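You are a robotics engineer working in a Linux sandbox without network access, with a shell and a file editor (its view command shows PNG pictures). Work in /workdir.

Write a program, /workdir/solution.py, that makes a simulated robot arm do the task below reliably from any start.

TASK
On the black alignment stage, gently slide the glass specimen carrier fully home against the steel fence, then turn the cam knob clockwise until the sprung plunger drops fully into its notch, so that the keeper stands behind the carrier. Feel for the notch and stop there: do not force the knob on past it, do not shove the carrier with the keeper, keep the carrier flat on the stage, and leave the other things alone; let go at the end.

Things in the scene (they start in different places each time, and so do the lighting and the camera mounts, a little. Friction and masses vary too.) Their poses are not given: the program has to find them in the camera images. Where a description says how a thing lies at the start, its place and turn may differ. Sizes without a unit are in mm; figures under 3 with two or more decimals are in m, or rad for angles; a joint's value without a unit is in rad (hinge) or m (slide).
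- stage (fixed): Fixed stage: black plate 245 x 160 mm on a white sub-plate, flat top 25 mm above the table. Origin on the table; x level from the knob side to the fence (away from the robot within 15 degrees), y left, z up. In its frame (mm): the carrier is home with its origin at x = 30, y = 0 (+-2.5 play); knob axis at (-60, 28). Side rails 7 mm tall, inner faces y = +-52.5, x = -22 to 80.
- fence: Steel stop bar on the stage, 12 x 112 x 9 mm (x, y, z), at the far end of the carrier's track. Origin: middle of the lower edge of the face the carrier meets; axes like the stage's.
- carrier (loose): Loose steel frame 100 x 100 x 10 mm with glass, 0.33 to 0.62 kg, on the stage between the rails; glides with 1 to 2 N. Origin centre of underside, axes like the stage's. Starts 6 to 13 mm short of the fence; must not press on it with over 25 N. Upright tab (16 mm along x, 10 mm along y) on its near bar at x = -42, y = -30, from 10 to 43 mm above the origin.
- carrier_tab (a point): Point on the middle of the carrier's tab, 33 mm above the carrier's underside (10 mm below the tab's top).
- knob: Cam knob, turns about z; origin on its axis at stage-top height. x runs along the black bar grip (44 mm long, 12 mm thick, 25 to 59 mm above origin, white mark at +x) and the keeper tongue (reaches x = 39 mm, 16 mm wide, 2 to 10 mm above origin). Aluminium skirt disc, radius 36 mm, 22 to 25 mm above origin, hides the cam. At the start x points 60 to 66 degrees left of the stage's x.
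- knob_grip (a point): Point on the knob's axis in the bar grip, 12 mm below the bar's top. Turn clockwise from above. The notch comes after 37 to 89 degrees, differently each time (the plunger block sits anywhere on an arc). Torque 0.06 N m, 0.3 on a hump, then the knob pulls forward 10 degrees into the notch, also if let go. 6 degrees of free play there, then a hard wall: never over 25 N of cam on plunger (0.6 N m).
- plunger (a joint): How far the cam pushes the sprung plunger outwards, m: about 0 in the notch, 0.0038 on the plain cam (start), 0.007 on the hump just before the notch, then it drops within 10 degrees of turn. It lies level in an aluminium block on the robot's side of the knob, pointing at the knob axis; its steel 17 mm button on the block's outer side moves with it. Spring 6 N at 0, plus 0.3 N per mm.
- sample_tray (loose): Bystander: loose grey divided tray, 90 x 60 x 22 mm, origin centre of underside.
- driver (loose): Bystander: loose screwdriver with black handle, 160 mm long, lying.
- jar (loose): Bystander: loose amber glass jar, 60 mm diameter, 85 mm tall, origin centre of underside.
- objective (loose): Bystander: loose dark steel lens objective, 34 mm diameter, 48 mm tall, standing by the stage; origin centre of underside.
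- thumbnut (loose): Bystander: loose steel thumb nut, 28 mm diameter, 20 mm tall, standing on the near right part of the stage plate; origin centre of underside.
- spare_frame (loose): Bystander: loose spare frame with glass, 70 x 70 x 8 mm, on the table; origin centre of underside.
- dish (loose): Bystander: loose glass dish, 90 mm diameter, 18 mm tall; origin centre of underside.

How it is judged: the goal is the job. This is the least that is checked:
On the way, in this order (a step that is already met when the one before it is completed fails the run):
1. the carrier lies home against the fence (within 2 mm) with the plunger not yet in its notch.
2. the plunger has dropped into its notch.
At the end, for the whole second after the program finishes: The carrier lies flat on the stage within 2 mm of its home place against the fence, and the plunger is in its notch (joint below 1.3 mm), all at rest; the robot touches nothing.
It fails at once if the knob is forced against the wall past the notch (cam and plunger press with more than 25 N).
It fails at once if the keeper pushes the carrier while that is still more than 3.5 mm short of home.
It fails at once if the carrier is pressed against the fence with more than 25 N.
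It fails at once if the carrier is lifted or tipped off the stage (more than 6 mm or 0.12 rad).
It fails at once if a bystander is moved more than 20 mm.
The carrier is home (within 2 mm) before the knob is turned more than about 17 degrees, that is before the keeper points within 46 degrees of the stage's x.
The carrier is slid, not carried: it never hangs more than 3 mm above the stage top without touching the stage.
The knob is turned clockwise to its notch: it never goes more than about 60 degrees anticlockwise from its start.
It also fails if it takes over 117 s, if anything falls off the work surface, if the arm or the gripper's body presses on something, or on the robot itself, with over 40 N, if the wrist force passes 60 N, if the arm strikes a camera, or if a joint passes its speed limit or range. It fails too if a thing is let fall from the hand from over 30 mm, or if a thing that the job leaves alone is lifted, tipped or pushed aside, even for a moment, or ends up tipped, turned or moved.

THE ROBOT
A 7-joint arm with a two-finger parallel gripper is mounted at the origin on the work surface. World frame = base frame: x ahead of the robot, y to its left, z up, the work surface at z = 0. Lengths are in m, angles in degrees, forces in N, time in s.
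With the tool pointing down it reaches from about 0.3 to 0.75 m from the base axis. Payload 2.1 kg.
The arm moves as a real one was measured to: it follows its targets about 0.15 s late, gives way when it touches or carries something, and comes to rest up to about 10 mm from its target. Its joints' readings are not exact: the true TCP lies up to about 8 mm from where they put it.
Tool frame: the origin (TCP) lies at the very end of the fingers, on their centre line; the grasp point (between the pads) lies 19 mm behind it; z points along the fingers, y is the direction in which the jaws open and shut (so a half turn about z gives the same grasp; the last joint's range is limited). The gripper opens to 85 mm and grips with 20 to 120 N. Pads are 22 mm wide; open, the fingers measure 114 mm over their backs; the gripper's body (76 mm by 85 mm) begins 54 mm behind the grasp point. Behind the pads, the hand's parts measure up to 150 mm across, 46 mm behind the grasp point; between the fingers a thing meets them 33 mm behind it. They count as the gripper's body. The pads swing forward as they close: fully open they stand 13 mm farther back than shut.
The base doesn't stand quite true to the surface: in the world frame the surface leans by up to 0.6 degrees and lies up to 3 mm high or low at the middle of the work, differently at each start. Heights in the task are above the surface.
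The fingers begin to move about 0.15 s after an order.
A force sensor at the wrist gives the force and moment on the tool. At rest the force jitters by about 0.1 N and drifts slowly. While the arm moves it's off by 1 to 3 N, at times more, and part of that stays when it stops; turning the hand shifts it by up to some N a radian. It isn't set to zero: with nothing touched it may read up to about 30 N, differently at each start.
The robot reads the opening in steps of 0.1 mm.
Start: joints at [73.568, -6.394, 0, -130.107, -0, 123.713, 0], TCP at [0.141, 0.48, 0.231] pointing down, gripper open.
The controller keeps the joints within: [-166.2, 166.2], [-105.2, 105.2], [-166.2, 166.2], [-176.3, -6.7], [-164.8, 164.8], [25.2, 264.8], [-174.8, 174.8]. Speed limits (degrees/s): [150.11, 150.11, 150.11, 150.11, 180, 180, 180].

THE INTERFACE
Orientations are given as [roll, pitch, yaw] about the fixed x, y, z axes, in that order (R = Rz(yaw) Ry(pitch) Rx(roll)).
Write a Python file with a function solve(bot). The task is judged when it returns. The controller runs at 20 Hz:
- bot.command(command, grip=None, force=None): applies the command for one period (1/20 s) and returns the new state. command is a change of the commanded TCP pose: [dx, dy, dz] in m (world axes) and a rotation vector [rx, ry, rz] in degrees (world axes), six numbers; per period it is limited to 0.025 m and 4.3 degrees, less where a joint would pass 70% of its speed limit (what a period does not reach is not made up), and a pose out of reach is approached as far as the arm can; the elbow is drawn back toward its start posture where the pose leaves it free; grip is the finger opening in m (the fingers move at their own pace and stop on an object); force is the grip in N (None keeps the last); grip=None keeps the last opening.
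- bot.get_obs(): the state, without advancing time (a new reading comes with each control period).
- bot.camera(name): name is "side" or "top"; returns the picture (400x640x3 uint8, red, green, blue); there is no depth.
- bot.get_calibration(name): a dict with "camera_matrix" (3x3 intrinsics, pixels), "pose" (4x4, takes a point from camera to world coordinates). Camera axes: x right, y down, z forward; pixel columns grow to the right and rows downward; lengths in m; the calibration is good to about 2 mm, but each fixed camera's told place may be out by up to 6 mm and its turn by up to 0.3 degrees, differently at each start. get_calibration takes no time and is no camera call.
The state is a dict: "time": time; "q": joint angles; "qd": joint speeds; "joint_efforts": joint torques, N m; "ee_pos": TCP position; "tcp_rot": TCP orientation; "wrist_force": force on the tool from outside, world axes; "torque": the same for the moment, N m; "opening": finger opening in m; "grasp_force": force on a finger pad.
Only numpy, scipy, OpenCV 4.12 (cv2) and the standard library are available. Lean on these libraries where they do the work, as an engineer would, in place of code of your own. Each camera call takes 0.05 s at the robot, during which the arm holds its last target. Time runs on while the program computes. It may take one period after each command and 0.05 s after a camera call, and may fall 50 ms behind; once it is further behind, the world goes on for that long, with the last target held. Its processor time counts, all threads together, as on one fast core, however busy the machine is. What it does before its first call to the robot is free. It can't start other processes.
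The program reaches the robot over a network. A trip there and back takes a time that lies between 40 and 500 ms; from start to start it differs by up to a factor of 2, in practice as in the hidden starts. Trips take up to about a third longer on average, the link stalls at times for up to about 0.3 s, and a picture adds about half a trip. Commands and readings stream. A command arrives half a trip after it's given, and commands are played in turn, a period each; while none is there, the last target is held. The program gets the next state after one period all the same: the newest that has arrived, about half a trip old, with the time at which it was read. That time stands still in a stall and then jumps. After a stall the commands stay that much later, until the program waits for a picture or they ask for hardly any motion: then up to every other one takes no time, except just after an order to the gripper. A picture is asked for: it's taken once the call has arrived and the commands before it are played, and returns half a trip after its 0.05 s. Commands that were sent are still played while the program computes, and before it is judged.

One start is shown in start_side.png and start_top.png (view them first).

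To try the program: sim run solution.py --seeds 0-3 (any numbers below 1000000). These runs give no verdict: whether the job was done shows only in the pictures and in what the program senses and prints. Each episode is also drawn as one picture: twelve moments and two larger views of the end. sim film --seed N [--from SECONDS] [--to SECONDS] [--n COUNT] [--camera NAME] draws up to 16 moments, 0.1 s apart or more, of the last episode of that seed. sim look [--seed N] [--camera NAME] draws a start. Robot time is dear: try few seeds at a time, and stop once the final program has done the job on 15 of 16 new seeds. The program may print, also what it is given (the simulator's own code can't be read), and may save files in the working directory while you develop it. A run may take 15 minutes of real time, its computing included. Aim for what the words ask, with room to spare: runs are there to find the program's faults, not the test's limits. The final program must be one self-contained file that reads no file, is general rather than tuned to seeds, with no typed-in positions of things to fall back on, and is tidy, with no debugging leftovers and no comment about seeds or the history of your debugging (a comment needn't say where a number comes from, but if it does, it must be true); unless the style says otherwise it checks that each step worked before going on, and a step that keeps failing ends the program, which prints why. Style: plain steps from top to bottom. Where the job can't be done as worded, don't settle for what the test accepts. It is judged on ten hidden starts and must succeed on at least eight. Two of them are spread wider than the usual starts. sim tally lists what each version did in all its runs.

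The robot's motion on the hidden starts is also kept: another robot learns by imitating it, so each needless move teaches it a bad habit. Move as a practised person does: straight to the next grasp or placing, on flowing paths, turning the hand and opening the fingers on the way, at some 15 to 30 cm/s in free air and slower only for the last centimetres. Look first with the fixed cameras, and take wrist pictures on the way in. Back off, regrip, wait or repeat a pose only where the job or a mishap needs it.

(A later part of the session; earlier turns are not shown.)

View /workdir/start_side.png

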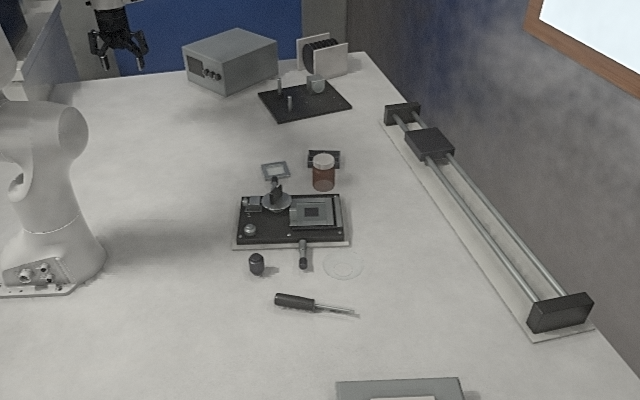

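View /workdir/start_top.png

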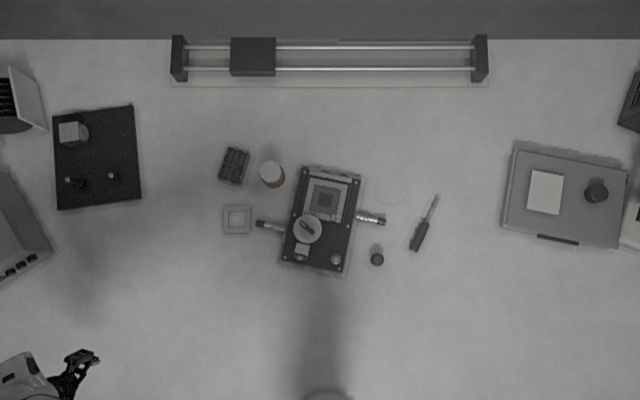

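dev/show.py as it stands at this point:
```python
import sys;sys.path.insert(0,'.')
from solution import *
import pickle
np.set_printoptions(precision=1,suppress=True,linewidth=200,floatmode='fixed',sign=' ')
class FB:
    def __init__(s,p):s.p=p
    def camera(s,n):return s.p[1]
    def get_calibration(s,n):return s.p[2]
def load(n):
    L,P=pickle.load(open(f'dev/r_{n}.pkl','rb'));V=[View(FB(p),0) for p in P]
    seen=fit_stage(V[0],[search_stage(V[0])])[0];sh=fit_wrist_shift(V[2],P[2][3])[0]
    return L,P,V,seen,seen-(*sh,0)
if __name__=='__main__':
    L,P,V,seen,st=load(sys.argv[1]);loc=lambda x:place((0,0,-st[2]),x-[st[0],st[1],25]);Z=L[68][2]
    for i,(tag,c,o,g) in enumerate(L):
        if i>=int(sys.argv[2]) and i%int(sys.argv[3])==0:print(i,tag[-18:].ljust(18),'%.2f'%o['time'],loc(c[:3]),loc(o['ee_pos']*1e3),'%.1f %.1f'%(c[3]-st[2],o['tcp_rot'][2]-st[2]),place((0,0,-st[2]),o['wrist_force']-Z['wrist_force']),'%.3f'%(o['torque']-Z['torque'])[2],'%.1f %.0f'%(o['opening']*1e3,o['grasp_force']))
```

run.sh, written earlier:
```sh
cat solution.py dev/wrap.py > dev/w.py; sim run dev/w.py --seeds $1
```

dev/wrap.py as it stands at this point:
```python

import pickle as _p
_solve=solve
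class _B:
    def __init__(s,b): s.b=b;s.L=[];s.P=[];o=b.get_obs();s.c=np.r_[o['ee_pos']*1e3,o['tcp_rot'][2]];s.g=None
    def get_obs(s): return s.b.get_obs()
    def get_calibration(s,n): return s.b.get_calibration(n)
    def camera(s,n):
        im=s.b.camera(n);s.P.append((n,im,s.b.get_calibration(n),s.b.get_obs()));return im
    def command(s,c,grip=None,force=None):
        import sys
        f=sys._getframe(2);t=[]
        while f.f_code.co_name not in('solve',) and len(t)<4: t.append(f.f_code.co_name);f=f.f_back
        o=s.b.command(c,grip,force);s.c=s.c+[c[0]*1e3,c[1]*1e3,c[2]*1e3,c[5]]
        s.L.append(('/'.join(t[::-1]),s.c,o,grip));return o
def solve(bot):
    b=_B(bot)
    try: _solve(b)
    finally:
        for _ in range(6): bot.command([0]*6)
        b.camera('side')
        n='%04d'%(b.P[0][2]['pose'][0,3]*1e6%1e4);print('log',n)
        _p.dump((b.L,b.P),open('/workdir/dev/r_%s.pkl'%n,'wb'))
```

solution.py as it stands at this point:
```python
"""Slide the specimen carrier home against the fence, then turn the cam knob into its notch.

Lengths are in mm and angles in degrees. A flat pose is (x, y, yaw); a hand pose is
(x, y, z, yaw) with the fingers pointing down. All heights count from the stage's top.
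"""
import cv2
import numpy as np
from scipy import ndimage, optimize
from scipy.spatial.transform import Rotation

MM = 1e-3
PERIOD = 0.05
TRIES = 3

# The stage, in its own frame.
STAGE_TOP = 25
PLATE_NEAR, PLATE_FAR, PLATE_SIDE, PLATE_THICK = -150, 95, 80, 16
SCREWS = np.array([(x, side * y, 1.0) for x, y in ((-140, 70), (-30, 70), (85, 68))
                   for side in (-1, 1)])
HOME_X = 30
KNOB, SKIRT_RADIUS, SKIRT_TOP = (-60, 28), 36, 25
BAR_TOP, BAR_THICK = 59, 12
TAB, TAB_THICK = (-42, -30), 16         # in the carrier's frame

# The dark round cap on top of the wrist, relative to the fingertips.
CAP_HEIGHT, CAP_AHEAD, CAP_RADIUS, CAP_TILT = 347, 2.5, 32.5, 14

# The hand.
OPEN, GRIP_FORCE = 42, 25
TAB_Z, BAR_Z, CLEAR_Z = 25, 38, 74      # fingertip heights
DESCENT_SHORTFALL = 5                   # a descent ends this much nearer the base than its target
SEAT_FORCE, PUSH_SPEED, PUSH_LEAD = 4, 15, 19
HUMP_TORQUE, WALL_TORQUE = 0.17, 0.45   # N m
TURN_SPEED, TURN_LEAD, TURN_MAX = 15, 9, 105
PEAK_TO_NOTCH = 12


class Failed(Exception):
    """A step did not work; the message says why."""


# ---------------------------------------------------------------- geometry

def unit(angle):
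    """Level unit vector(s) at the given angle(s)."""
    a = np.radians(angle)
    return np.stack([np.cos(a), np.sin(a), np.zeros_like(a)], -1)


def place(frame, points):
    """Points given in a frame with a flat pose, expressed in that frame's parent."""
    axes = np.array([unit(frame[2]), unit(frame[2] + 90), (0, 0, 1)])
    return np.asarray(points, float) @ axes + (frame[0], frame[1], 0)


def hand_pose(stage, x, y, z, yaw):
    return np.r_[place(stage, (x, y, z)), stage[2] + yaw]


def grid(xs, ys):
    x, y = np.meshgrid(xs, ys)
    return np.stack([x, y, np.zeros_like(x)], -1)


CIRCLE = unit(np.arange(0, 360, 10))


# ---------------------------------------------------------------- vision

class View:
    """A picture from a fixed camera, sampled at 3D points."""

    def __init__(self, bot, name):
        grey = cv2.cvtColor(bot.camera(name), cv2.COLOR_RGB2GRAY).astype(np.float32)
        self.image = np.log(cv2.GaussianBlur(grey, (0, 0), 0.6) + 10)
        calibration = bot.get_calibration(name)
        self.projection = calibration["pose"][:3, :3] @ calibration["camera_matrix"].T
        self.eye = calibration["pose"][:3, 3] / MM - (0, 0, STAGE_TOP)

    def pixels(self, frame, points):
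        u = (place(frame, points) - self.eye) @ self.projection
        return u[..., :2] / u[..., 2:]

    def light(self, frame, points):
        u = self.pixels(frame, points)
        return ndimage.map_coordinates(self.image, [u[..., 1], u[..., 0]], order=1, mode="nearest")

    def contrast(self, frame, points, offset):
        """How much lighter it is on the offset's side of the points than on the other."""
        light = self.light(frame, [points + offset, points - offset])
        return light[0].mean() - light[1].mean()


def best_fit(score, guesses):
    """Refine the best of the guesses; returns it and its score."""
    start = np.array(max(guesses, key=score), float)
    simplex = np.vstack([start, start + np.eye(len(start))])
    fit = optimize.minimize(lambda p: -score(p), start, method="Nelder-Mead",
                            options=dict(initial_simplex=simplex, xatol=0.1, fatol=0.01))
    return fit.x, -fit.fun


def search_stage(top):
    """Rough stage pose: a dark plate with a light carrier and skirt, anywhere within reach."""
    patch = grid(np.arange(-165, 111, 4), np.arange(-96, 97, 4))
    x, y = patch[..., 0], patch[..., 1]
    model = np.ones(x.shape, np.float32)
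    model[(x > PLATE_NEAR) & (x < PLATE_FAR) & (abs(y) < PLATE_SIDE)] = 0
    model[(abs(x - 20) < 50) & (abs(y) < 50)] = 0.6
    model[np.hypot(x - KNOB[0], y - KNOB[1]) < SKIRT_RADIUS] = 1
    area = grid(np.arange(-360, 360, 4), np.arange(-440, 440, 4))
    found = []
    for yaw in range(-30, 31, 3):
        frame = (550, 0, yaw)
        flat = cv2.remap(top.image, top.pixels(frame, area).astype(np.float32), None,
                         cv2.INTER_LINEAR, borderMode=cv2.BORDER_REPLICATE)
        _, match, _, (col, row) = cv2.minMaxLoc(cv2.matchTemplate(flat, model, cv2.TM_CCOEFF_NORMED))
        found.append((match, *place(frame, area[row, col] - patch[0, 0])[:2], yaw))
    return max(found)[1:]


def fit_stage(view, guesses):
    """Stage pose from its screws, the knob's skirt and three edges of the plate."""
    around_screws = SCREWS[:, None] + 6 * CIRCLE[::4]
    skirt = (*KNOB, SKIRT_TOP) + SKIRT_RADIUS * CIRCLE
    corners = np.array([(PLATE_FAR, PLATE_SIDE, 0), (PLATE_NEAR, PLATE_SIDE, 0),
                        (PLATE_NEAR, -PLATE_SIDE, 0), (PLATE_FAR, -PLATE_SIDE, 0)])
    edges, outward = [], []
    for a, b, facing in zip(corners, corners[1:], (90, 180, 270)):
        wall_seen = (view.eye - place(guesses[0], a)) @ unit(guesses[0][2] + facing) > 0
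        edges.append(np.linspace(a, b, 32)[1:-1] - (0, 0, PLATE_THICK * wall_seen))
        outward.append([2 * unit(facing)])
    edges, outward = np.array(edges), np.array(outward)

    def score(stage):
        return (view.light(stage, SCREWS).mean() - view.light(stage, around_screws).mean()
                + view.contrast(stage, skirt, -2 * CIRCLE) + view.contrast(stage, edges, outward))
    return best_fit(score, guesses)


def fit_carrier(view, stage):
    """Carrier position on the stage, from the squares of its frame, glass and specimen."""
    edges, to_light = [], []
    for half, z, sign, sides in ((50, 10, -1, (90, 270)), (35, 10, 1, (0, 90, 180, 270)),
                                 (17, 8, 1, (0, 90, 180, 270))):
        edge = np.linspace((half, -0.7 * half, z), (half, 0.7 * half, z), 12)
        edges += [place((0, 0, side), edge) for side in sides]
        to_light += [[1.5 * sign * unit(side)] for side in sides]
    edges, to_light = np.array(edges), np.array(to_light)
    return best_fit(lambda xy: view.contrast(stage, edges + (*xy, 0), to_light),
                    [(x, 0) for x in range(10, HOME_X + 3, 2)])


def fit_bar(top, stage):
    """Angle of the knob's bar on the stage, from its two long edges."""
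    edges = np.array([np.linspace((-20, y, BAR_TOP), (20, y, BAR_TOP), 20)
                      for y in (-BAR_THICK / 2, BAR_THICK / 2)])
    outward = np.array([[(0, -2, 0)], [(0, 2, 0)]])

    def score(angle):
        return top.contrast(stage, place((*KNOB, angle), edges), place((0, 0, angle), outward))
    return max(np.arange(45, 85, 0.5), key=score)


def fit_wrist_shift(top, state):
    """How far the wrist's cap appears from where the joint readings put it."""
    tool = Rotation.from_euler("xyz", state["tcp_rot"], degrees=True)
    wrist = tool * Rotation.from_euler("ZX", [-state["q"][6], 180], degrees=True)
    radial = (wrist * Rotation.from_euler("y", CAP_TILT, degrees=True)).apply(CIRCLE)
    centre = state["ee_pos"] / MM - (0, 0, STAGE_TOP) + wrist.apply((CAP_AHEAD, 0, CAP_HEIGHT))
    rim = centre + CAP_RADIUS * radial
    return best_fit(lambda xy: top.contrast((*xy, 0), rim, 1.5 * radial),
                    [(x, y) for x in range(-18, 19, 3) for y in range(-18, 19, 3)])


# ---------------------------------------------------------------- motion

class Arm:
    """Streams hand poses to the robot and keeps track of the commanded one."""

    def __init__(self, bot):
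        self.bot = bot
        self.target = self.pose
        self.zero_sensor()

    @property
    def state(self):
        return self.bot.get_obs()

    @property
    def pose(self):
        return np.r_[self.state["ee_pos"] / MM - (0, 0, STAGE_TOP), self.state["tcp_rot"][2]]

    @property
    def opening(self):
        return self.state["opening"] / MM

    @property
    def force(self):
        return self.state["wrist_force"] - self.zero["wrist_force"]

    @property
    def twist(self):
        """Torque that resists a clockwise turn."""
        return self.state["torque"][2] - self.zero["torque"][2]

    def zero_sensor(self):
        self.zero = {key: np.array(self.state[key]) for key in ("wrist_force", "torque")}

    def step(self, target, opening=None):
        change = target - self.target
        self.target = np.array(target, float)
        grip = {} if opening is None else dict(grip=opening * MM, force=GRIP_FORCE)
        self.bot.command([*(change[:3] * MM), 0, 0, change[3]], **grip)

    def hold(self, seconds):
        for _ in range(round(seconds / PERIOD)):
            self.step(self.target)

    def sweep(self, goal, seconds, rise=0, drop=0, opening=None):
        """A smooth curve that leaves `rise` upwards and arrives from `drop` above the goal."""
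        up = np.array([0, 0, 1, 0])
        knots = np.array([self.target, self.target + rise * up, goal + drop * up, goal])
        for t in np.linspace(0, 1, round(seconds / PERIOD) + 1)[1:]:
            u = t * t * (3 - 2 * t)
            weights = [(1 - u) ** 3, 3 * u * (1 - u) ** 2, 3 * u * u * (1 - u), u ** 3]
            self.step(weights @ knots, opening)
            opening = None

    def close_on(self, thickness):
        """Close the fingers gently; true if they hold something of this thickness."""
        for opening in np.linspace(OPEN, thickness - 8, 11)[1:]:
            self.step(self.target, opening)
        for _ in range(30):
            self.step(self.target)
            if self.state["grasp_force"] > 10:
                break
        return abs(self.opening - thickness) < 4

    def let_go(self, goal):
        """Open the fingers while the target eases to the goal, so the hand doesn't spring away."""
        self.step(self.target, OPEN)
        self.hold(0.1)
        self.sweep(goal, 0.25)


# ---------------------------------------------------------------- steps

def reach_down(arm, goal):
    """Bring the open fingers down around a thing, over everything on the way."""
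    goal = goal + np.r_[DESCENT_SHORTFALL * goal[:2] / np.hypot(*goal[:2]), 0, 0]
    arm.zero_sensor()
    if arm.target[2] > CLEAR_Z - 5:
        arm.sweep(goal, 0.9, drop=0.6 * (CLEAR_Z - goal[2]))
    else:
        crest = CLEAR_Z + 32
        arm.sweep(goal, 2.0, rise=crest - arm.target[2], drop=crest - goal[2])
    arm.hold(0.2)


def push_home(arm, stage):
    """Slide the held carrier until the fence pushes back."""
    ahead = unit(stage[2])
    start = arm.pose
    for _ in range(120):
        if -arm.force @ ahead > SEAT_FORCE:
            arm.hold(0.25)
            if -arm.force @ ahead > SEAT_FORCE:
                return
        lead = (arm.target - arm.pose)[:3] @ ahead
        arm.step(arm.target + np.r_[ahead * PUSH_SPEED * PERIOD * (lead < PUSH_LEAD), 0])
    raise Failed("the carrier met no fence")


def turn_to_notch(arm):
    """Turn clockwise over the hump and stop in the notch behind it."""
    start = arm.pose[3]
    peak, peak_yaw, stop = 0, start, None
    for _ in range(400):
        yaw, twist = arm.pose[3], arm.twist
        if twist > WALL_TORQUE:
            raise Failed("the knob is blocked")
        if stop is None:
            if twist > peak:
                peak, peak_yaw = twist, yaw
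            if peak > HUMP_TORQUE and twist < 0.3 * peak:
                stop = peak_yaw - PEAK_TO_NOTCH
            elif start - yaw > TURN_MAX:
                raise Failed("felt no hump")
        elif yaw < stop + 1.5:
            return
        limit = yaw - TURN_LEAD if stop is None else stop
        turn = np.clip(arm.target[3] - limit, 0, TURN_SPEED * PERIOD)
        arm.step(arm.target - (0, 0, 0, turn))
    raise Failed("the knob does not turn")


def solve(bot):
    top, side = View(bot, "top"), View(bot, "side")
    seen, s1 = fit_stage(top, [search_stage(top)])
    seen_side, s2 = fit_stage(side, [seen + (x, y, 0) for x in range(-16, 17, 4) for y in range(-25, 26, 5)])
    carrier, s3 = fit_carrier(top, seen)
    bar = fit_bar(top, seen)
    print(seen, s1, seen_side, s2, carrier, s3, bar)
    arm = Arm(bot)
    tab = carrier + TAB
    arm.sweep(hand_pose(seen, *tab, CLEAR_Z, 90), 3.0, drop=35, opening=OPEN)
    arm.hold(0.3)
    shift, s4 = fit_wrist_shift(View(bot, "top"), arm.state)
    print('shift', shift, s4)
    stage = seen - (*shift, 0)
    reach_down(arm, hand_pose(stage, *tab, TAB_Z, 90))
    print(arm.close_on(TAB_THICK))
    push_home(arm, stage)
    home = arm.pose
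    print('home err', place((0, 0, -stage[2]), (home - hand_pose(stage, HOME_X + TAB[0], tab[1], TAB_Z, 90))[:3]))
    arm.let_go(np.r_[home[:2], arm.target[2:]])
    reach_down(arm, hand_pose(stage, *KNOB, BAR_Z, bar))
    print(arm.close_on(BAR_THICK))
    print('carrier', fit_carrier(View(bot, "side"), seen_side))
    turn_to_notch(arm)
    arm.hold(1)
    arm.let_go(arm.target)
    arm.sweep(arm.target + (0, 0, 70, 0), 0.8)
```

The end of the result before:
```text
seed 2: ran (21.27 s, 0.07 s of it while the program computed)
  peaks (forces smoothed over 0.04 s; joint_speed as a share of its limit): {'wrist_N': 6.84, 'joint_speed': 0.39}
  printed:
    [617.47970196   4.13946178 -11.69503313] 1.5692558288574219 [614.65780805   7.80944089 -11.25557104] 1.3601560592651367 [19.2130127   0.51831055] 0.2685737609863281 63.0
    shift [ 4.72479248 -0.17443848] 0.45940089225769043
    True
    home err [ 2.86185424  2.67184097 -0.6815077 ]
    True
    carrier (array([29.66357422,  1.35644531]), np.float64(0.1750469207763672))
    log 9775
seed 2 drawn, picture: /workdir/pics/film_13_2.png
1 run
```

```bash
cd /workdir; python3 dev/show.py 9775 56 2
```

View /workdir/pics/film_13_2.png

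```text
56 sweep              3.56 [-18.2 -28.6  74.8] [-34.3 -25.9  85.1] 90.0 89.2 [ 0.6  0.2 -0.5] 0.004 42.0 0
58 sweep              3.66 [-18.1 -28.7  74.1] [-28.3 -29.1  81.1] 90.0 89.3 [ 0.0 -0.5 -0.4] -0.013 42.0 0
60 hold               3.76 [-18.1 -28.7  74.0] [-25.0 -30.3  78.4] 90.0 89.4 [-0.2  0.0 -0.1] 0.003 42.0 0
62 hold               3.86 [-18.1 -28.7  74.0] [-23.7 -30.0  76.7] 90.0 89.4 [-0.1 -0.2  0.3] 0.009 42.0 0
64 hold               3.96 [-18.1 -28.7  74.0] [-23.6 -29.0  75.7] 90.0 89.4 [-0.2  0.1 -0.0] 0.002 42.0 0
66 reach_down/sweep   4.45 [-18.1 -28.7  74.0] [-22.7 -25.9  73.6] 90.0 89.4 [-0.0  0.0  0.0] -0.006 42.0 0
68 reach_down/sweep   4.55 [-18.1 -28.7  73.7] [-22.6 -25.8  73.6] 90.0 89.4 [ 0.0  0.0  0.0] 0.000 42.0 0
70 reach_down/sweep   4.65 [-18.1 -28.7  72.0] [-22.6 -25.7  73.6] 90.0 89.4 [ 0.0 -0.1  0.1] 0.008 42.0 0
72 reach_down/sweep   4.75 [-18.1 -28.7  67.7] [-22.6 -25.6  73.6] 90.0 89.4 [-0.1  0.0  0.1] -0.004 42.0 0
74 reach_down/sweep   4.85 [-18.0 -28.6  60.5] [-22.6 -25.4  73.3] 90.0 89.6 [-0.0  0.2 -0.1] -0.002 42.0 0
76 reach_down/sweep   4.94 [-17.9 -28.6  51.0] [-22.8 -25.6  72.8] 90.0 89.7 [-0.0 -0.1 -0.1] 0.008 42.0 0
78 reach_down/sweep   5.05 [-17.9 -28.6  40.5] [-23.3 -25.6  71.9] 90.0 89.9 [-0.3 -0.0  0.1] 0.004 42.0 0
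80 reach_down/sweep   5.15 [-17.9 -28.6  31.4] [-24.5 -25.6  69.1] 90.0 89.9 [-0.3 -0.4  0.4] -0.001 42.0 0
82 reach_down/sweep   5.25 [-17.9 -28.6  25.8] [-25.7 -25.8  62.6] 90.0 89.9 [ 0.1  0.3  0.7] 0.001 42.0 0
84 reach_down/hold    5.34 [-17.9 -28.6  25.0] [-26.1 -26.2  53.3] 90.0 89.9 [-0.2  0.1  0.0] 0.004 42.0 0
86 reach_down/hold    5.45 [-17.9 -28.6  25.0] [-26.2 -26.7  40.4] 90.0 90.0 [-0.3 -0.3 -0.3] 0.000 42.0 0
88 close_on           5.55 [-17.9 -28.6  25.0] [-26.1 -26.9  30.1] 90.0 90.0 [-0.6  0.1 -0.7] 0.004 42.0 0
90 close_on           5.65 [-17.9 -28.6  25.0] [-25.8 -26.7  24.3] 90.0 90.0 [-0.3  0.2 -1.1] 0.001 42.0 0
92 close_on           5.75 [-17.9 -28.6  25.0] [-25.1 -26.5  23.6] 90.0 90.1 [ 0.2 -0.1 -0.2] 0.001 42.0 0
94 close_on           5.85 [-17.9 -28.6  25.0] [-24.2 -26.6  23.9] 90.0 90.2 [-0.1 -0.3  0.0] 0.008 42.0 0
96 close_on           5.94 [-17.9 -28.6  25.0] [-23.9 -26.7  23.9] 90.0 90.3 [-0.3 -0.1 -0.0] 0.001 37.2 0
98 close_on           6.05 [-17.9 -28.6  25.0] [-23.8 -26.7  23.6] 90.0 90.4 [-0.4  0.0  0.0] 0.004 29.5 0
100 close_on           6.15 [-17.9 -28.6  25.0] [-23.8 -26.6  23.4] 90.0 90.4 [-0.3  0.2 -0.1] 0.002 22.7 0
102 close_on           6.25 [-17.9 -28.6  25.0] [-22.6 -26.3  23.7] 90.0 90.5 [-2.2 -1.4  3.2] -0.043 16.1 10
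104 push_home          6.35 [-17.1 -28.6  25.0] [-22.3 -26.6  23.7] 90.0 90.4 [-1.1 -0.0  1.3] 0.004 15.6 25
106 push_home          6.45 [-15.6 -28.6  25.0] [-22.2 -26.6  23.6] 90.0 90.5 [-1.6 -0.4  2.6] 0.014 15.6 25
108 push_home          6.55 [-14.1 -28.6  25.0] [-22.0 -26.6  23.7] 90.0 90.5 [-1.6 -0.4  2.4] 0.002 15.6 25
110 push_home          6.65 [-12.6 -28.6  25.0] [-21.9 -26.6  23.7] 90.0 90.5 [-1.8 -0.5  2.0] 0.010 15.6 25
112 push_home          6.75 [-11.1 -28.6  25.0] [-21.6 -26.6  23.8] 90.0 90.5 [-1.3 -0.2  0.7] 0.017 15.6 25
114 push_home          6.85 [ -9.6 -28.6  25.0] [-21.0 -26.6  24.1] 90.0 90.5 [-1.1 -0.2  0.1] 0.013 15.6 24
116 push_home          6.95 [ -8.1 -28.6  25.0] [-20.3 -26.6  24.4] 90.0 90.5 [-1.0 -0.1 -1.1] 0.014 15.4 24
118 push_home          7.05 [ -6.6 -28.6  25.0] [-19.8 -26.6  24.7] 90.0 90.5 [-0.9 -0.0 -1.9] 0.020 15.4 24
120 push_home          7.15 [ -5.1 -28.6  25.0] [-19.3 -26.6  24.9] 90.0 90.5 [-0.7  0.1 -2.6] 0.028 15.4 24
122 push_home          7.25 [ -3.6 -28.6  25.0] [-18.3 -26.6  24.9] 90.0 90.5 [-1.1 -0.1 -2.7] 0.022 15.4 24
124 push_home          7.35 [ -2.1 -28.6  25.0] [-16.8 -26.6  24.8] 90.0 90.5 [-1.2  0.1 -2.9] 0.029 15.4 24
126 push_home          7.45 [ -0.6 -28.6  25.0] [-14.9 -26.6  24.7] 90.0 90.5 [-0.7 -0.1 -2.8] 0.018 15.4 24
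128 push_home          7.55 [  0.9 -28.6  25.0] [-13.1 -26.6  24.5] 90.0 90.5 [-0.6 -0.0 -2.7] 0.018 15.4 24
130 push_home          7.65 [  2.4 -28.6  25.0] [-11.2 -26.5  24.4] 90.0 90.5 [-0.8 -0.2 -2.8] 0.017 15.4 24
132 push_home          7.75 [  3.9 -28.6  25.0] [ -9.5 -26.6  24.3] 90.0 90.5 [-2.0 -0.6 -2.3] 0.095 15.4 24
134 push_home/hold     7.85 [  4.6 -28.6  25.0] [ -9.2 -26.8  24.1] 90.0 90.6 [-5.4 -0.8  0.1] 0.115 15.4 25
136 push_home/hold     7.95 [  4.6 -28.6  25.0] [ -9.2 -26.8  24.1] 90.0 90.7 [-5.8 -0.7 -0.2] 0.089 15.4 25
138 push_home/hold     8.05 [  4.6 -28.6  25.0] [ -9.1 -26.8  24.3] 90.0 90.7 [-6.0 -0.6 -0.5] 0.108 15.4 25
140 let_go/hold        8.15 [  4.6 -28.6  25.0] [ -9.1 -26.9  24.5] 90.0 90.7 [-6.5 -0.7 -0.1] 0.103 15.4 25
142 let_go/sweep       8.25 [  4.2 -28.6  25.0] [ -9.1 -26.8  24.6] 90.0 90.7 [-6.7 -0.6 -0.1] 0.101 15.4 25
144 let_go/sweep       8.35 [ -5.2 -27.3  25.0] [ -9.1 -26.9  24.6] 90.0 90.7 [-6.7 -0.6  0.0] 0.103 15.4 25
146 let_go/sweep       8.45 [ -9.2 -26.8  25.0] [ -8.9 -26.9  24.6] 90.0 90.7 [-0.6 -0.4 -1.0] -0.002 17.8 0
148 reach_down/sweep   8.55 [ -9.2 -26.8  26.8] [ -4.1 -26.5  26.9] 90.0 90.6 [ 0.6  0.4 -0.1] -0.005 32.5 0
150 reach_down/sweep   8.65 [ -9.3 -26.7  31.6] [ -2.6 -26.0  27.7] 89.9 90.5 [ 0.8 -0.4  0.2] -0.008 41.9 0
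152 reach_down/sweep   8.75 [ -9.6 -26.2  38.9] [ -6.7 -24.5  24.9] 89.7 90.5 [ 0.4  0.2 -0.8] 0.001 42.0 0
154 reach_down/sweep   8.85 [-10.5 -25.1  47.7] [-10.1 -23.2  22.6] 89.2 90.5 [-0.6  0.1 -0.5] 0.011 42.0 0
156 reach_down/sweep   8.95 [-12.2 -23.1  57.1] [ -9.9 -23.2  23.2] 88.2 90.5 [-0.5 -0.0 -0.9] 0.000 42.0 0
158 reach_down/sweep   9.05 [-14.7 -20.1  66.3] [ -7.9 -23.2  27.3] 86.8 90.4 [-0.2 -0.4 -0.7] 0.008 42.0 0
160 reach_down/sweep   9.15 [-18.1 -15.9  74.5] [ -4.7 -22.2  35.1] 84.8 90.1 [ 0.6 -0.7 -0.9] -0.000 42.0 0
162 reach_down/sweep   9.25 [-22.3 -10.8  81.0] [ -3.7 -20.2  44.9] 82.3 89.6 [ 0.1  0.4 -0.5] 0.011 42.0 0
164 reach_down/sweep   9.35 [-27.1  -4.9  85.4] [ -4.6 -17.6  55.4] 79.5 88.6 [ 0.7  0.3  0.5] 0.006 42.0 0
166 reach_down/sweep   9.45 [-32.2   1.3  87.4] [ -7.1 -14.3  65.1] 76.5 87.2 [ 0.5  0.1  0.2] -0.003 42.0 0
168 reach_down/sweep   9.55 [-37.3   7.6  86.9] [-11.0 -10.1  73.3] 73.5 85.3 [ 0.7 -0.3 -0.5] 0.010 42.0 0
170 reach_down/sweep   9.65 [-42.1  13.4  84.0] [-15.9  -4.6  79.2] 70.7 83.0 [ 0.9 -1.0  0.4] 0.010 42.0 0
172 reach_down/sweep   9.75 [-46.3  18.5  79.0] [-21.4   2.1  82.8] 68.2 80.4 [ 0.6 -0.7 -0.3] 0.002 42.0 0
174 reach_down/sweep   9.85 [-49.7  22.7  72.4] [-27.6   8.9  83.8] 66.2 77.5 [ 0.0  0.1  0.1] -0.000 42.0 0
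176 reach_down/sweep   9.95 [-52.2  25.7  64.9] [-34.5  14.9  82.4] 64.8 74.6 [-0.1 -0.7  0.1] -0.011 42.0 0
178 reach_down/sweep   10.05 [-53.8  27.7  57.0] [-41.6  19.9  78.9] 63.8 71.9 [-0.1  0.0  0.9] 0.005 42.0 0
180 reach_down/sweep   10.15 [-54.7  28.8  49.6] [-48.6  23.7  74.3] 63.3 69.4 [-0.4 -0.1 -0.4] 0.007 42.0 0
182 reach_down/sweep   10.25 [-55.1  29.3  43.6] [-54.1  26.4  69.4] 63.1 67.4 [ 0.0 -0.9  0.2] 0.002 42.0 0
184 reach_down/sweep   10.35 [-55.2  29.4  39.5] [-58.3  28.0  64.2] 63.0 65.8 [-0.3 -0.2 -0.0] 0.008 42.0 0
186 reach_down/sweep   10.45 [-55.2  29.4  38.0] [-60.9  28.9  57.8] 63.0 64.8 [-0.5 -0.2  0.1] 0.004 42.0 0
188 reach_down/hold    10.55 [-55.2  29.4  38.0] [-62.0  29.2  50.6] 63.0 64.1 [-0.2  0.1 -0.4] 0.006 42.0 0
190 reach_down/hold    10.65 [-55.2  29.4  38.0] [-62.0  29.3  44.2] 63.0 63.7 [ 0.2  0.1 -0.8] 0.003 42.0 0
192 close_on           10.75 [-55.2  29.4  38.0] [-61.6  29.4  39.9] 63.0 63.6 [-0.0  0.0 -0.6] 0.003 42.0 0
194 close_on           10.85 [-55.2  29.4  38.0] [-61.3  29.6  38.6] 63.0 63.5 [-0.2 -0.4 -0.4] 0.001 42.0 0
196 close_on           10.95 [-55.2  29.4  38.0] [-61.1  29.9  38.7] 63.0 63.5 [-0.2 -0.4  0.1] -0.005 42.0 0
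198 close_on           11.05 [-55.2  29.4  38.0] [-61.0  30.1  38.7] 63.0 63.4 [-0.2 -0.3 -0.1] 0.002 39.6 0
200 close_on           11.15 [-55.2  29.4  38.0] [-61.0  30.2  38.7] 63.0 63.4 [-0.2 -0.3 -0.3] 0.011 32.1 0
202 close_on           11.25 [-55.2  29.4  38.0] [-61.0  30.3  38.7] 63.0 63.4 [-0.3 -0.3 -0.2] 0.011 24.5 0
204 close_on           11.35 [-55.2  29.4  38.0] [-59.2  29.6  39.2] 63.0 63.4 [ 6.4 -4.3 -5.6] -0.023 16.9 4
206 close_on           11.45 [-55.2  29.4  38.0] [-56.7  28.5  39.4] 63.0 63.4 [-0.4 -0.6 -1.7] -0.055 11.6 25
208 turn_to_notch      11.93 [-55.2  29.4  38.0] [-56.7  28.5  39.4] 61.5 63.4 [ 0.2 -1.9  1.6] -0.021 11.6 26
210 turn_to_notch      12.03 [-55.2  29.4  38.0] [-56.7  28.6  39.4] 60.0 63.4 [ 0.2 -2.0  1.7] -0.013 11.6 26
212 turn_to_notch      12.13 [-55.2  29.4  38.0] [-56.7  28.6  39.4] 58.5 63.4 [ 0.2 -2.0  1.5] -0.015 11.6 26
214 turn_to_notch      12.23 [-55.2  29.4  38.0] [-56.7  28.6  39.4] 57.0 63.0 [ 0.9 -2.0  1.5] 0.072 11.6 26
216 turn_to_notch      12.33 [-55.2  29.4  38.0] [-56.7  28.5  39.4] 55.5 62.0 [ 1.1 -2.0  1.1] 0.075 11.6 26
218 turn_to_notch      12.43 [-55.2  29.4  38.0] [-56.7  28.5  39.4] 54.0 60.8 [ 1.4 -2.2  0.7] 0.086 11.6 25
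220 turn_to_notch      12.53 [-55.2  29.4  38.0] [-56.7  28.6  39.4] 52.5 59.4 [ 2.0 -2.6 -0.1] 0.098 11.6 25
222 turn_to_notch      12.62 [-55.2  29.4  38.0] [-56.7  28.5  39.4] 51.0 58.1 [ 2.0 -3.1 -0.0] 0.090 11.6 25
224 turn_to_notch      12.73 [-55.2  29.4  38.0] [-56.6  28.6  39.4] 49.5 56.5 [ 2.6 -3.0 -0.4] 0.121 11.6 25
226 turn_to_notch      12.83 [-55.2  29.4  38.0] [-56.6  28.5  39.4] 48.0 55.1 [ 2.3 -2.4 -0.8] 0.108 11.6 25
228 turn_to_notch      12.93 [-55.2  29.4  38.0] [-56.5  28.5  39.4] 46.5 53.6 [ 2.4 -2.6 -1.5] 0.087 11.6 25
230 turn_to_notch      13.03 [-55.2  29.4  38.0] [-56.5  28.5  39.4] 45.0 52.1 [ 2.6 -2.3 -2.0] 0.068 11.6 25
232 turn_to_notch      13.13 [-55.2  29.4  38.0] [-56.5  28.5  39.4] 43.5 50.6 [ 2.7 -2.1 -2.4] 0.074 11.6 24
234 turn_to_notch      13.23 [-55.2  29.4  38.0] [-56.5  28.4  39.4] 42.0 49.1 [ 2.8 -2.0 -2.5] 0.080 11.6 24
236 turn_to_notch      13.33 [-55.2  29.4  38.0] [-56.4  28.4  39.4] 40.5 47.6 [ 2.7 -1.9 -2.7] 0.085 11.6 24
238 turn_to_notch      13.43 [-55.2  29.4  38.0] [-56.4  28.3  39.4] 39.0 46.1 [ 2.6 -1.8 -2.7] 0.092 11.6 24
240 turn_to_notch      13.53 [-55.2  29.4  38.0] [-56.3  28.3  39.4] 37.5 44.7 [ 2.6 -1.5 -2.5] 0.094 11.6 24
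242 turn_to_notch      13.63 [-55.2  29.4  38.0] [-56.3  28.2  39.4] 36.0 43.2 [ 2.8 -1.9 -2.5] 0.109 11.6 24
244 turn_to_notch      13.73 [-55.2  29.4  38.0] [-56.2  28.2  39.4] 34.5 41.7 [ 2.6 -1.7 -2.7] 0.104 11.6 24
246 turn_to_notch      13.83 [-55.2  29.4  38.0] [-56.2  28.2  39.4] 33.0 40.2 [ 2.7 -1.7 -2.5] 0.098 11.6 24
248 turn_to_notch      13.93 [-55.2  29.4  38.0] [-56.2  28.2  39.5] 31.5 38.7 [ 2.9 -1.4 -2.6] 0.075 11.6 24
250 turn_to_notch      14.03 [-55.2  29.4  38.0] [-56.2  28.1  39.4] 30.0 37.2 [ 2.7 -1.7 -2.7] 0.075 11.6 24
252 turn_to_notch      14.13 [-55.2  29.4  38.0] [-56.1  28.1  39.4] 28.5 35.7 [ 2.7 -1.1 -2.2] 0.092 11.6 24
254 turn_to_notch      14.22 [-55.2  29.4  38.0] [-56.1  28.0  39.4] 27.0 34.3 [ 2.4 -1.5 -2.4] 0.088 11.6 24
256 turn_to_notch      14.33 [-55.2  29.4  38.0] [-56.1  28.0  39.4] 25.5 32.7 [ 2.8 -1.1 -2.7] 0.101 11.6 24
258 turn_to_notch      14.43 [-55.2  29.4  38.0] [-56.1  28.0  39.4] 24.0 31.3 [ 2.8 -1.7 -2.7] 0.105 11.6 24
260 turn_to_notch      14.53 [-55.2  29.4  38.0] [-56.0  27.9  39.5] 22.5 29.8 [ 2.4 -1.6 -3.0] 0.099 11.6 24
262 turn_to_notch      14.63 [-55.2  29.4  38.0] [-56.0  27.9  39.5] 21.0 28.3 [ 2.4 -1.2 -2.3] 0.130 11.6 24
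264 turn_to_notch      14.73 [-55.2  29.4  38.0] [-56.0  27.8  39.5] 19.5 26.8 [ 2.6 -1.3 -2.2] 0.105 11.6 24
266 turn_to_notch      14.83 [-55.2  29.4  38.0] [-56.0  27.8  39.5] 18.0 25.3 [ 2.6 -1.4 -2.6] 0.083 11.6 24
268 turn_to_notch      14.93 [-55.2  29.4  38.0] [-56.0  27.8  39.4] 16.5 23.8 [ 2.4 -1.4 -2.7] 0.076 11.6 24
270 turn_to_notch      15.03 [-55.2  29.4  38.0] [-56.0  27.7  39.4] 15.0 22.3 [ 2.5 -1.5 -2.1] 0.089 11.6 25
272 turn_to_notch      15.13 [-55.2  29.4  38.0] [-55.9  27.7  39.5] 13.5 20.8 [ 2.5 -1.2 -2.1] 0.096 11.6 24
274 turn_to_notch      15.23 [-55.2  29.4  38.0] [-55.9  27.6  39.5] 12.0 19.3 [ 2.7 -1.4 -2.5] 0.106 11.6 25
276 turn_to_notch      15.33 [-55.2  29.4  38.0] [-55.9  27.6  39.4] 10.5 17.9 [ 2.4 -1.1 -2.2] 0.119 11.6 25
278 turn_to_notch      15.43 [-55.2  29.4  38.0] [-55.9  27.6  39.5] 9.0 16.4 [ 2.7 -1.3 -2.3] 0.117 11.6 25
280 turn_to_notch      15.53 [-55.2  29.4  38.0] [-55.9  27.5  39.4] 7.5 14.9 [ 2.5 -1.6 -2.6] 0.124 11.6 25
282 turn_to_notch      15.63 [-55.2  29.4  38.0] [-55.9  27.5  39.4] 6.0 13.4 [ 2.5 -1.3 -2.5] 0.138 11.6 25
284 turn_to_notch      15.73 [-55.2  29.4  38.0] [-55.8  27.4  39.5] 4.5 11.9 [ 2.9 -1.3 -2.5] 0.119 11.6 25
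286 turn_to_notch      15.82 [-55.2  29.4  38.0] [-55.9  27.4  39.4] 3.0 10.5 [ 2.6 -1.1 -2.2] 0.088 11.6 25
288 turn_to_notch      15.93 [-55.2  29.4  38.0] [-55.8  27.3  39.5] 1.5 9.0 [ 2.5 -1.3 -2.1] 0.252 11.6 25
290 turn_to_notch      16.03 [-55.2  29.4  38.0] [-55.8  27.3  39.4] 0.0 7.7 [ 2.2 -1.9 -2.1] 0.271 11.6 25
292 turn_to_notch      16.13 [-55.2  29.4  38.0] [-55.8  27.2  39.5] -1.5 6.3 [ 1.8 -1.6 -2.4] 0.309 11.6 25
294 turn_to_notch      16.23 [-55.2  29.4  38.0] [-55.8  27.2  39.5] -3.0 4.8 [ 2.3 -2.0 -2.1] 0.329 11.6 25
296 turn_to_notch      16.33 [-55.2  29.4  38.0] [-55.8  27.2  39.5] -4.5 3.4 [ 2.3 -1.6 -2.0] 0.278 11.6 25
298 turn_to_notch      16.43 [-55.2  29.4  38.0] [-55.8  27.1  39.5] -6.0 1.8 [ 2.2 -1.6 -2.5] 0.214 11.6 25
300 turn_to_notch      16.53 [-55.2  29.4  38.0] [-55.8  27.1  39.5] -7.5 0.2 [ 2.2 -1.8 -2.4] 0.155 11.6 25
302 turn_to_notch      16.63 [-55.2  29.4  38.0] [-55.7  27.1  39.5] -9.0 -1.4 [ 1.6 -1.5 -1.8] 0.118 11.6 25
304 turn_to_notch      16.73 [-55.2  29.4  38.0] [-55.7  27.0  39.5] -10.5 -3.0 [ 1.5 -2.1 -1.9] 0.120 11.6 25
306 turn_to_notch      16.83 [-55.2  29.4  38.0] [-55.7  27.0  39.5] -12.0 -4.5 [ 1.5 -1.8 -1.8] 0.125 11.6 25
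308 turn_to_notch      16.93 [-55.2  29.4  38.0] [-55.7  27.0  39.5] -13.5 -6.0 [ 1.4 -2.1 -1.7] 0.085 11.6 25
310 hold               17.03 [-55.2  29.4  38.0] [-55.7  26.9  39.5] -13.5 -7.6 [ 1.9 -1.8 -2.3] 0.038 11.6 25
312 hold               17.13 [-55.2  29.4  38.0] [-55.7  26.9  39.5] -13.5 -9.2 [ 0.9 -1.5 -1.5] -0.028 11.6 25
314 hold               17.23 [-55.2  29.4  38.0] [-55.7  26.9  39.5] -13.5 -10.9 [ 1.3 -1.3 -1.5] -0.131 11.6 25
316 hold               17.33 [-55.2  29.4  38.0] [-55.7  26.9  39.5] -13.5 -12.2 [ 1.1 -1.5 -1.4] -0.269 11.6 25
318 hold               17.43 [-55.2  29.4  38.0] [-55.7  26.9  39.5] -13.5 -12.8 [ 1.0 -2.1 -1.5] -0.229 11.6 25
320 hold               17.53 [-55.2  29.4  38.0] [-55.7  26.9  39.5] -13.5 -13.0 [ 1.1 -2.1 -1.4] -0.216 11.6 25
322 hold               17.63 [-55.2  29.4  38.0] [-55.7  26.9  39.5] -13.5 -13.1 [ 1.0 -2.3 -1.3] -0.223 11.6 25
324 hold               17.73 [-55.2  29.4  38.0] [-55.7  26.9  39.5] -13.5 -13.2 [ 1.0 -2.3 -1.3] -0.204 11.6 25
326 hold               17.83 [-55.2  29.4  38.0] [-55.7  26.9  39.5] -13.5 -13.2 [ 1.0 -2.2 -1.3] -0.212 11.6 25
328 hold               17.93 [-55.2  29.4  38.0] [-55.7  26.9  39.4] -13.5 -13.2 [ 0.9 -2.3 -1.3] -0.202 11.6 25
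330 let_go             18.03 [-55.2  29.4  38.0] [-55.7  26.9  39.5] -13.5 -13.3 [ 1.0 -2.4 -1.3] -0.210 11.6 25
332 let_go/hold        18.12 [-55.2  29.4  38.0] [-55.7  26.9  39.5] -13.5 -13.3 [ 1.0 -2.3 -1.3] -0.201 11.6 25
334 let_go/sweep       18.23 [-55.2  29.4  38.0] [-55.7  26.9  39.5] -13.5 -13.3 [ 1.0 -2.3 -1.2] -0.199 11.6 25
336 let_go/sweep       18.33 [-55.2  29.4  38.0] [-55.7  26.9  39.5] -13.5 -13.3 [ 1.0 -2.3 -1.3] -0.197 11.6 25
338 sweep              18.43 [-55.2  29.4  38.0] [-56.3  27.4  39.2] -13.5 -13.3 [-0.8 -0.4  0.1] 0.051 21.1 0
340 sweep              18.53 [-55.2  29.4  39.7] [-57.0  29.5  39.0] -13.5 -13.1 [-0.9  0.1 -0.5] 0.062 36.0 0
342 sweep              18.63 [-55.2  29.4  47.6] [-57.2  30.3  39.0] -13.5 -13.0 [-0.9 -0.2 -0.3] 0.053 42.0 0
344 sweep              18.73 [-55.2  29.4  63.3] [-57.3  30.4  39.0] -13.5 -13.0 [-0.8 -0.4 -0.2] 0.049 42.0 0
346 sweep              18.83 [-55.2  29.4  82.7] [-57.3  30.4  39.0] -13.5 -13.0 [-0.8 -0.4 -0.1] 0.051 42.0 0
348 sweep              18.93 [-55.2  29.4  98.5] [-56.9  30.5  39.3] -13.5 -13.0 [-1.1 -0.4 -0.8] 0.045 42.0 0
350 sweep              19.03 [-55.2  29.4 106.3] [-53.5  31.6  44.3] -13.5 -13.0 [-1.3 -0.3 -2.3] 0.058 42.0 0
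352 sweep              19.13 [-55.2  29.4 108.0] [-49.6  33.4  58.6] -13.5 -13.0 [ 0.0 -0.9 -1.5] 0.052 42.0 0
```

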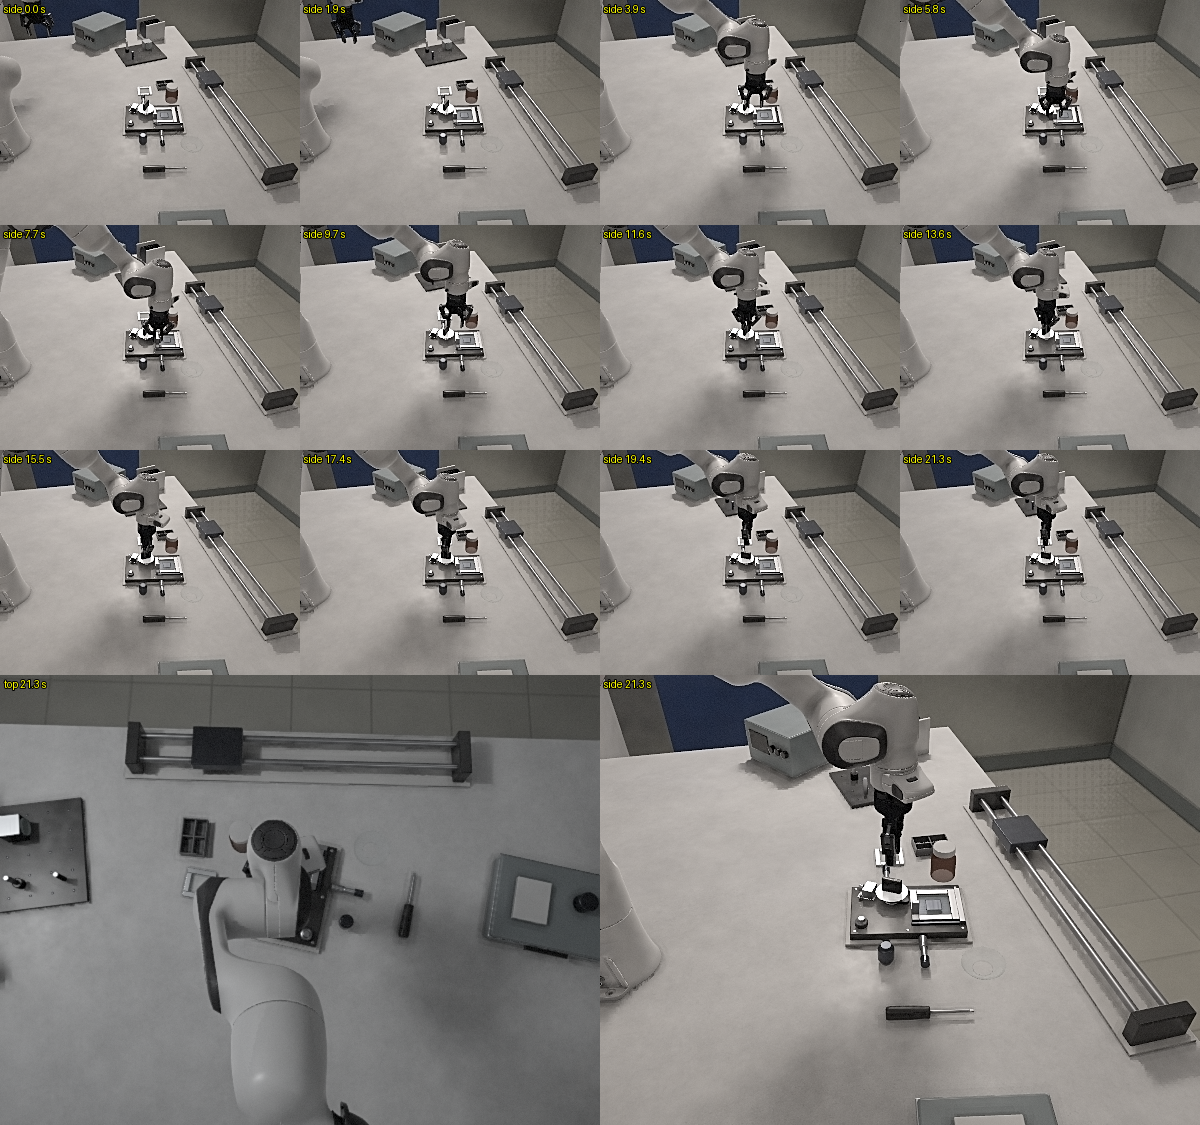

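```bash
cd /workdir; python3 - <<'E'
s=open('solution.py').read()
a=s.index('# The hand.');b=s.index('class Failed')
s=s[:a]+'''# Least fit scores that count as having seen a thing.
STAGE_SEEN, CARRIER_SEEN, CAP_SEEN = 0.6, 0.08, 0.2

# The hand. Forces are in N, torques in N m, speeds per second.
OPEN, GRIP_FORCE = 42, 25
TAB_Z, BAR_Z, CLEAR_Z = 25, 38, 74      # fingertip heights
DESCENT_MISS = (-6, 1.5, 0)             # where the soft arm lands: outwards and left of its target
LANDED_FORCE = 7

# Readings come late, so the target never leads the last reading by more than is harmless.
PUSH_SPEED, PUSH_LEAD, PUSH_SINK, SEAT_FORCE = 15, 19, 2.5, 4
TURN_SPEED, TURN_LEAD, TURN_MAX = 22, 11, 115
FEEL_SPEED, FEEL_LEAD, CREEP_LEAD = 15, 9, 2.5
HUMP_TORQUE, PULL_TORQUE = 0.11, 0.14   # above and below the torque on the plain cam
BLOCKED_TORQUE = 0.55
PULL_ANGLE = 8                          # from where the pull is first felt to the notch


'''+s[b:]
a=s.index('    def close_on')
s=s[:a]+'''    def close_on(self, thickness):
        """Close the fingers gently; true if they hold something of this thickness."""
        for opening in np.linspace(OPEN, thickness - 8, 13)[1:]:
            if self.force[2] > LANDED_FORCE:
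                return False
            self.step(self.target, opening)
        for _ in range(30):
            self.step(self.target)
            if self.state["grasp_force"] > 10 and self.opening < thickness + 3:
                return self.opening > thickness - 3
        return False

    def let_go(self):
        """Open the fingers while the target eases back to the hand, so it doesn't spring away."""
        self.sweep(np.r_[self.pose[:2], self.target[2:]], 0.15)
        self.step(self.target, OPEN)
        self.hold(0.1)

    def lift(self):
        self.sweep(np.r_[self.target[:2], CLEAR_Z + 20, self.target[3]], 0.8)


# ---------------------------------------------------------------- steps

def survey(bot):
    """The stage as each camera sees it, the carrier's position and the bar's angle."""
    for _ in range(TRIES):
        top, side = View(bot, "top"), View(bot, "side")
        in_top, stage_score = fit_stage(top, [search_stage(top)])
        carrier, carrier_score = fit_carrier(top, in_top)
        if stage_score > STAGE_SEEN and carrier_score > CARRIER_SEEN:
            in_side, _ = fit_stage(side, [in_top + (x, y, 0) for x in range(-16, 17, 4)
                                          for y in range(-25, 26, 5)])
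            return in_top, in_side, carrier, fit_bar(top, in_top)
    raise Failed("cannot find the stage and its carrier")


def align(arm, in_top):
    """The stage in the arm's own coordinates, from seeing the wrist above it."""
    for _ in range(TRIES):
        shift, score = fit_wrist_shift(View(arm.bot, "top"), arm.state)
        if score > CAP_SEEN:
            return in_top - (*shift, 0)
    raise Failed("cannot see the wrist above the stage")


def take_hold(arm, goal, thickness, name):
    """Bring the open fingers down around a thing, over everything on the way, and grip it."""
    bearing = np.degrees(np.arctan2(goal[1], goal[0]))
    goal = goal - np.r_[place((0, 0, bearing), DESCENT_MISS), 0]
    for _ in range(TRIES):
        if arm.target[2] >= CLEAR_Z - 1:
            arm.zero_sensor()
            arm.sweep(goal, 0.9, drop=0.6 * (arm.target[2] - goal[2]))
        else:
            crest = CLEAR_Z + 32
            arm.sweep(goal, 1.9, rise=crest - arm.target[2], drop=crest - goal[2])
        arm.hold(0.1)
        if arm.close_on(thickness):
            return
        landed = arm.force[2] > LANDED_FORCE
        print(f"no grip on the {name}:", "landed on something" if landed else "missed it")
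        goal[2] += 5 if landed else -5
        arm.step(arm.target, OPEN)
        arm.hold(0.3)
        arm.lift()
        arm.hold(0.5)
    raise Failed(f"cannot grip the {name}")


def push_home(arm, stage):
    """Slide the held carrier, bearing down lightly, until the fence pushes back."""
    ahead = unit(stage[2])
    height = arm.pose[2] - PUSH_SINK
    for _ in range(120):
        if -arm.force @ ahead > SEAT_FORCE:
            before = arm.pose
            arm.hold(0.25)
            if -arm.force @ ahead > SEAT_FORCE and (arm.pose - before)[:3] @ ahead < 1:
                return
        room = PUSH_LEAD - (arm.target - arm.pose)[:3] @ ahead
        move = ahead * np.clip(room, 0, PUSH_SPEED * PERIOD)
        move[2] = np.clip(height - arm.target[2], -0.6, 0.6)
        arm.step(arm.target + np.r_[move, 0])
    raise Failed("the carrier does not come up against the fence")


def turn_to_notch(arm):
    """Turn clockwise over the hump, follow the knob's pull, and stop where the pull ends."""
    start = arm.pose[3]
    felt, on_hump, notch = [], False, None
    for _ in range(400):
        yaw, twist = arm.pose[3], arm.twist
        if notch is None:
            felt.append(twist)
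        extra = twist - np.median(felt)
        if twist > BLOCKED_TORQUE and notch is None:
            raise Failed("the knob is blocked before its notch")
        if start - yaw > TURN_MAX:
            raise Failed("felt no notch")
        on_hump = on_hump or (extra > HUMP_TORQUE and start - yaw > 8)
        if notch is None and extra < -PULL_TORQUE and start - yaw > 15:
            notch = yaw - PULL_ANGLE

        if notch is None:
            speed, lead = (FEEL_SPEED, FEEL_LEAD) if on_hump else (TURN_SPEED, TURN_LEAD)
            limit = yaw - lead
        elif extra < -PULL_TORQUE or yaw > notch + PULL_ANGLE / 2:
            speed, limit = FEEL_SPEED, min(notch, yaw - CREEP_LEAD)
        else:
            return start - yaw
        arm.step(arm.target - (0, 0, 0, np.clip(arm.target[3] - limit, 0, speed * PERIOD)))
    raise Failed("the knob does not turn")


def do_job(arm):
    # 1. Look, then fly to just above the tab with the jaws along the track.
    in_top, in_side, carrier, bar_angle = survey(arm.bot)
    arm.sweep(hand_pose(in_top, *(carrier + TAB), CLEAR_Z, 90), 3.0, drop=35, opening=OPEN)
    arm.hold(0.1)
    stage = align(arm, in_top)

    for _ in range(TRIES):
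        # 2. Slide the carrier home by its tab.
        take_hold(arm, hand_pose(stage, *(carrier + TAB), TAB_Z, 90), TAB_THICK, "tab")
        push_home(arm, stage)

        # 3. The fence shows where the stage is along the track; go over to the knob.
        beyond = (arm.pose[:3] - place(stage, (HOME_X + TAB[0], 0, 0))) @ unit(stage[2])
        knob = hand_pose(stage, KNOB[0] + np.clip(beyond, -7, 7), KNOB[1], BAR_Z, bar_angle)
        arm.let_go()
        take_hold(arm, knob, BAR_THICK, "knob")

        # 4. The keeper may only swing in behind a carrier that is home.
        carrier, score = fit_carrier(View(arm.bot, "side"), in_side)
        print(f"carrier {HOME_X - carrier[0]:.1f} mm from the fence")
        if carrier[0] > HOME_X - 2 or score < CARRIER_SEEN:
            break
        arm.let_go()
    else:
        raise Failed("the carrier does not stay home")

    # 5. Turn the knob into its notch.
    print(f"notch after {turn_to_notch(arm):.0f} degrees")


def solve(bot):
    arm = Arm(bot)
    try:
        do_job(arm)
    except Failed as why:
        print("stopped:", why)

    # 6. Let go and rise clear.
    if arm.target[2] < CLEAR_Z - 1:
        arm.let_go()
        arm.lift()
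        arm.hold(0.3)
'''
open('solution.py','w').write(s)
E
sed -i "s/not in('solve',)/not in('solve','do_job')/" dev/wrap.py
sh dev/run.sh 7,9 | tee dev/out
```

```text
seed 7: ran (17.84 s, 0.07 s of it while the program computed)
  peaks (forces smoothed over 0.04 s; joint_speed as a share of its limit): {'wrist_N': 8.11, 'joint_speed': 0.34}
  printed:
    carrier 0.8 mm from the fence
    notch after 47 degrees
    log 1667
seed 9: ran (17.11 s, 0.07 s of it while the program computed)
  peaks (forces smoothed over 0.04 s; joint_speed as a share of its limit): {'wrist_N': 10.54, 'joint_speed': 0.47}
  printed:
    carrier 0.9 mm from the fence
    notch after 44 degrees
    log 9069
seed 7 drawn, picture: /workdir/pics/film_15_7.png
seed 9 drawn, picture: /workdir/pics/film_15_9.png
2 run
```

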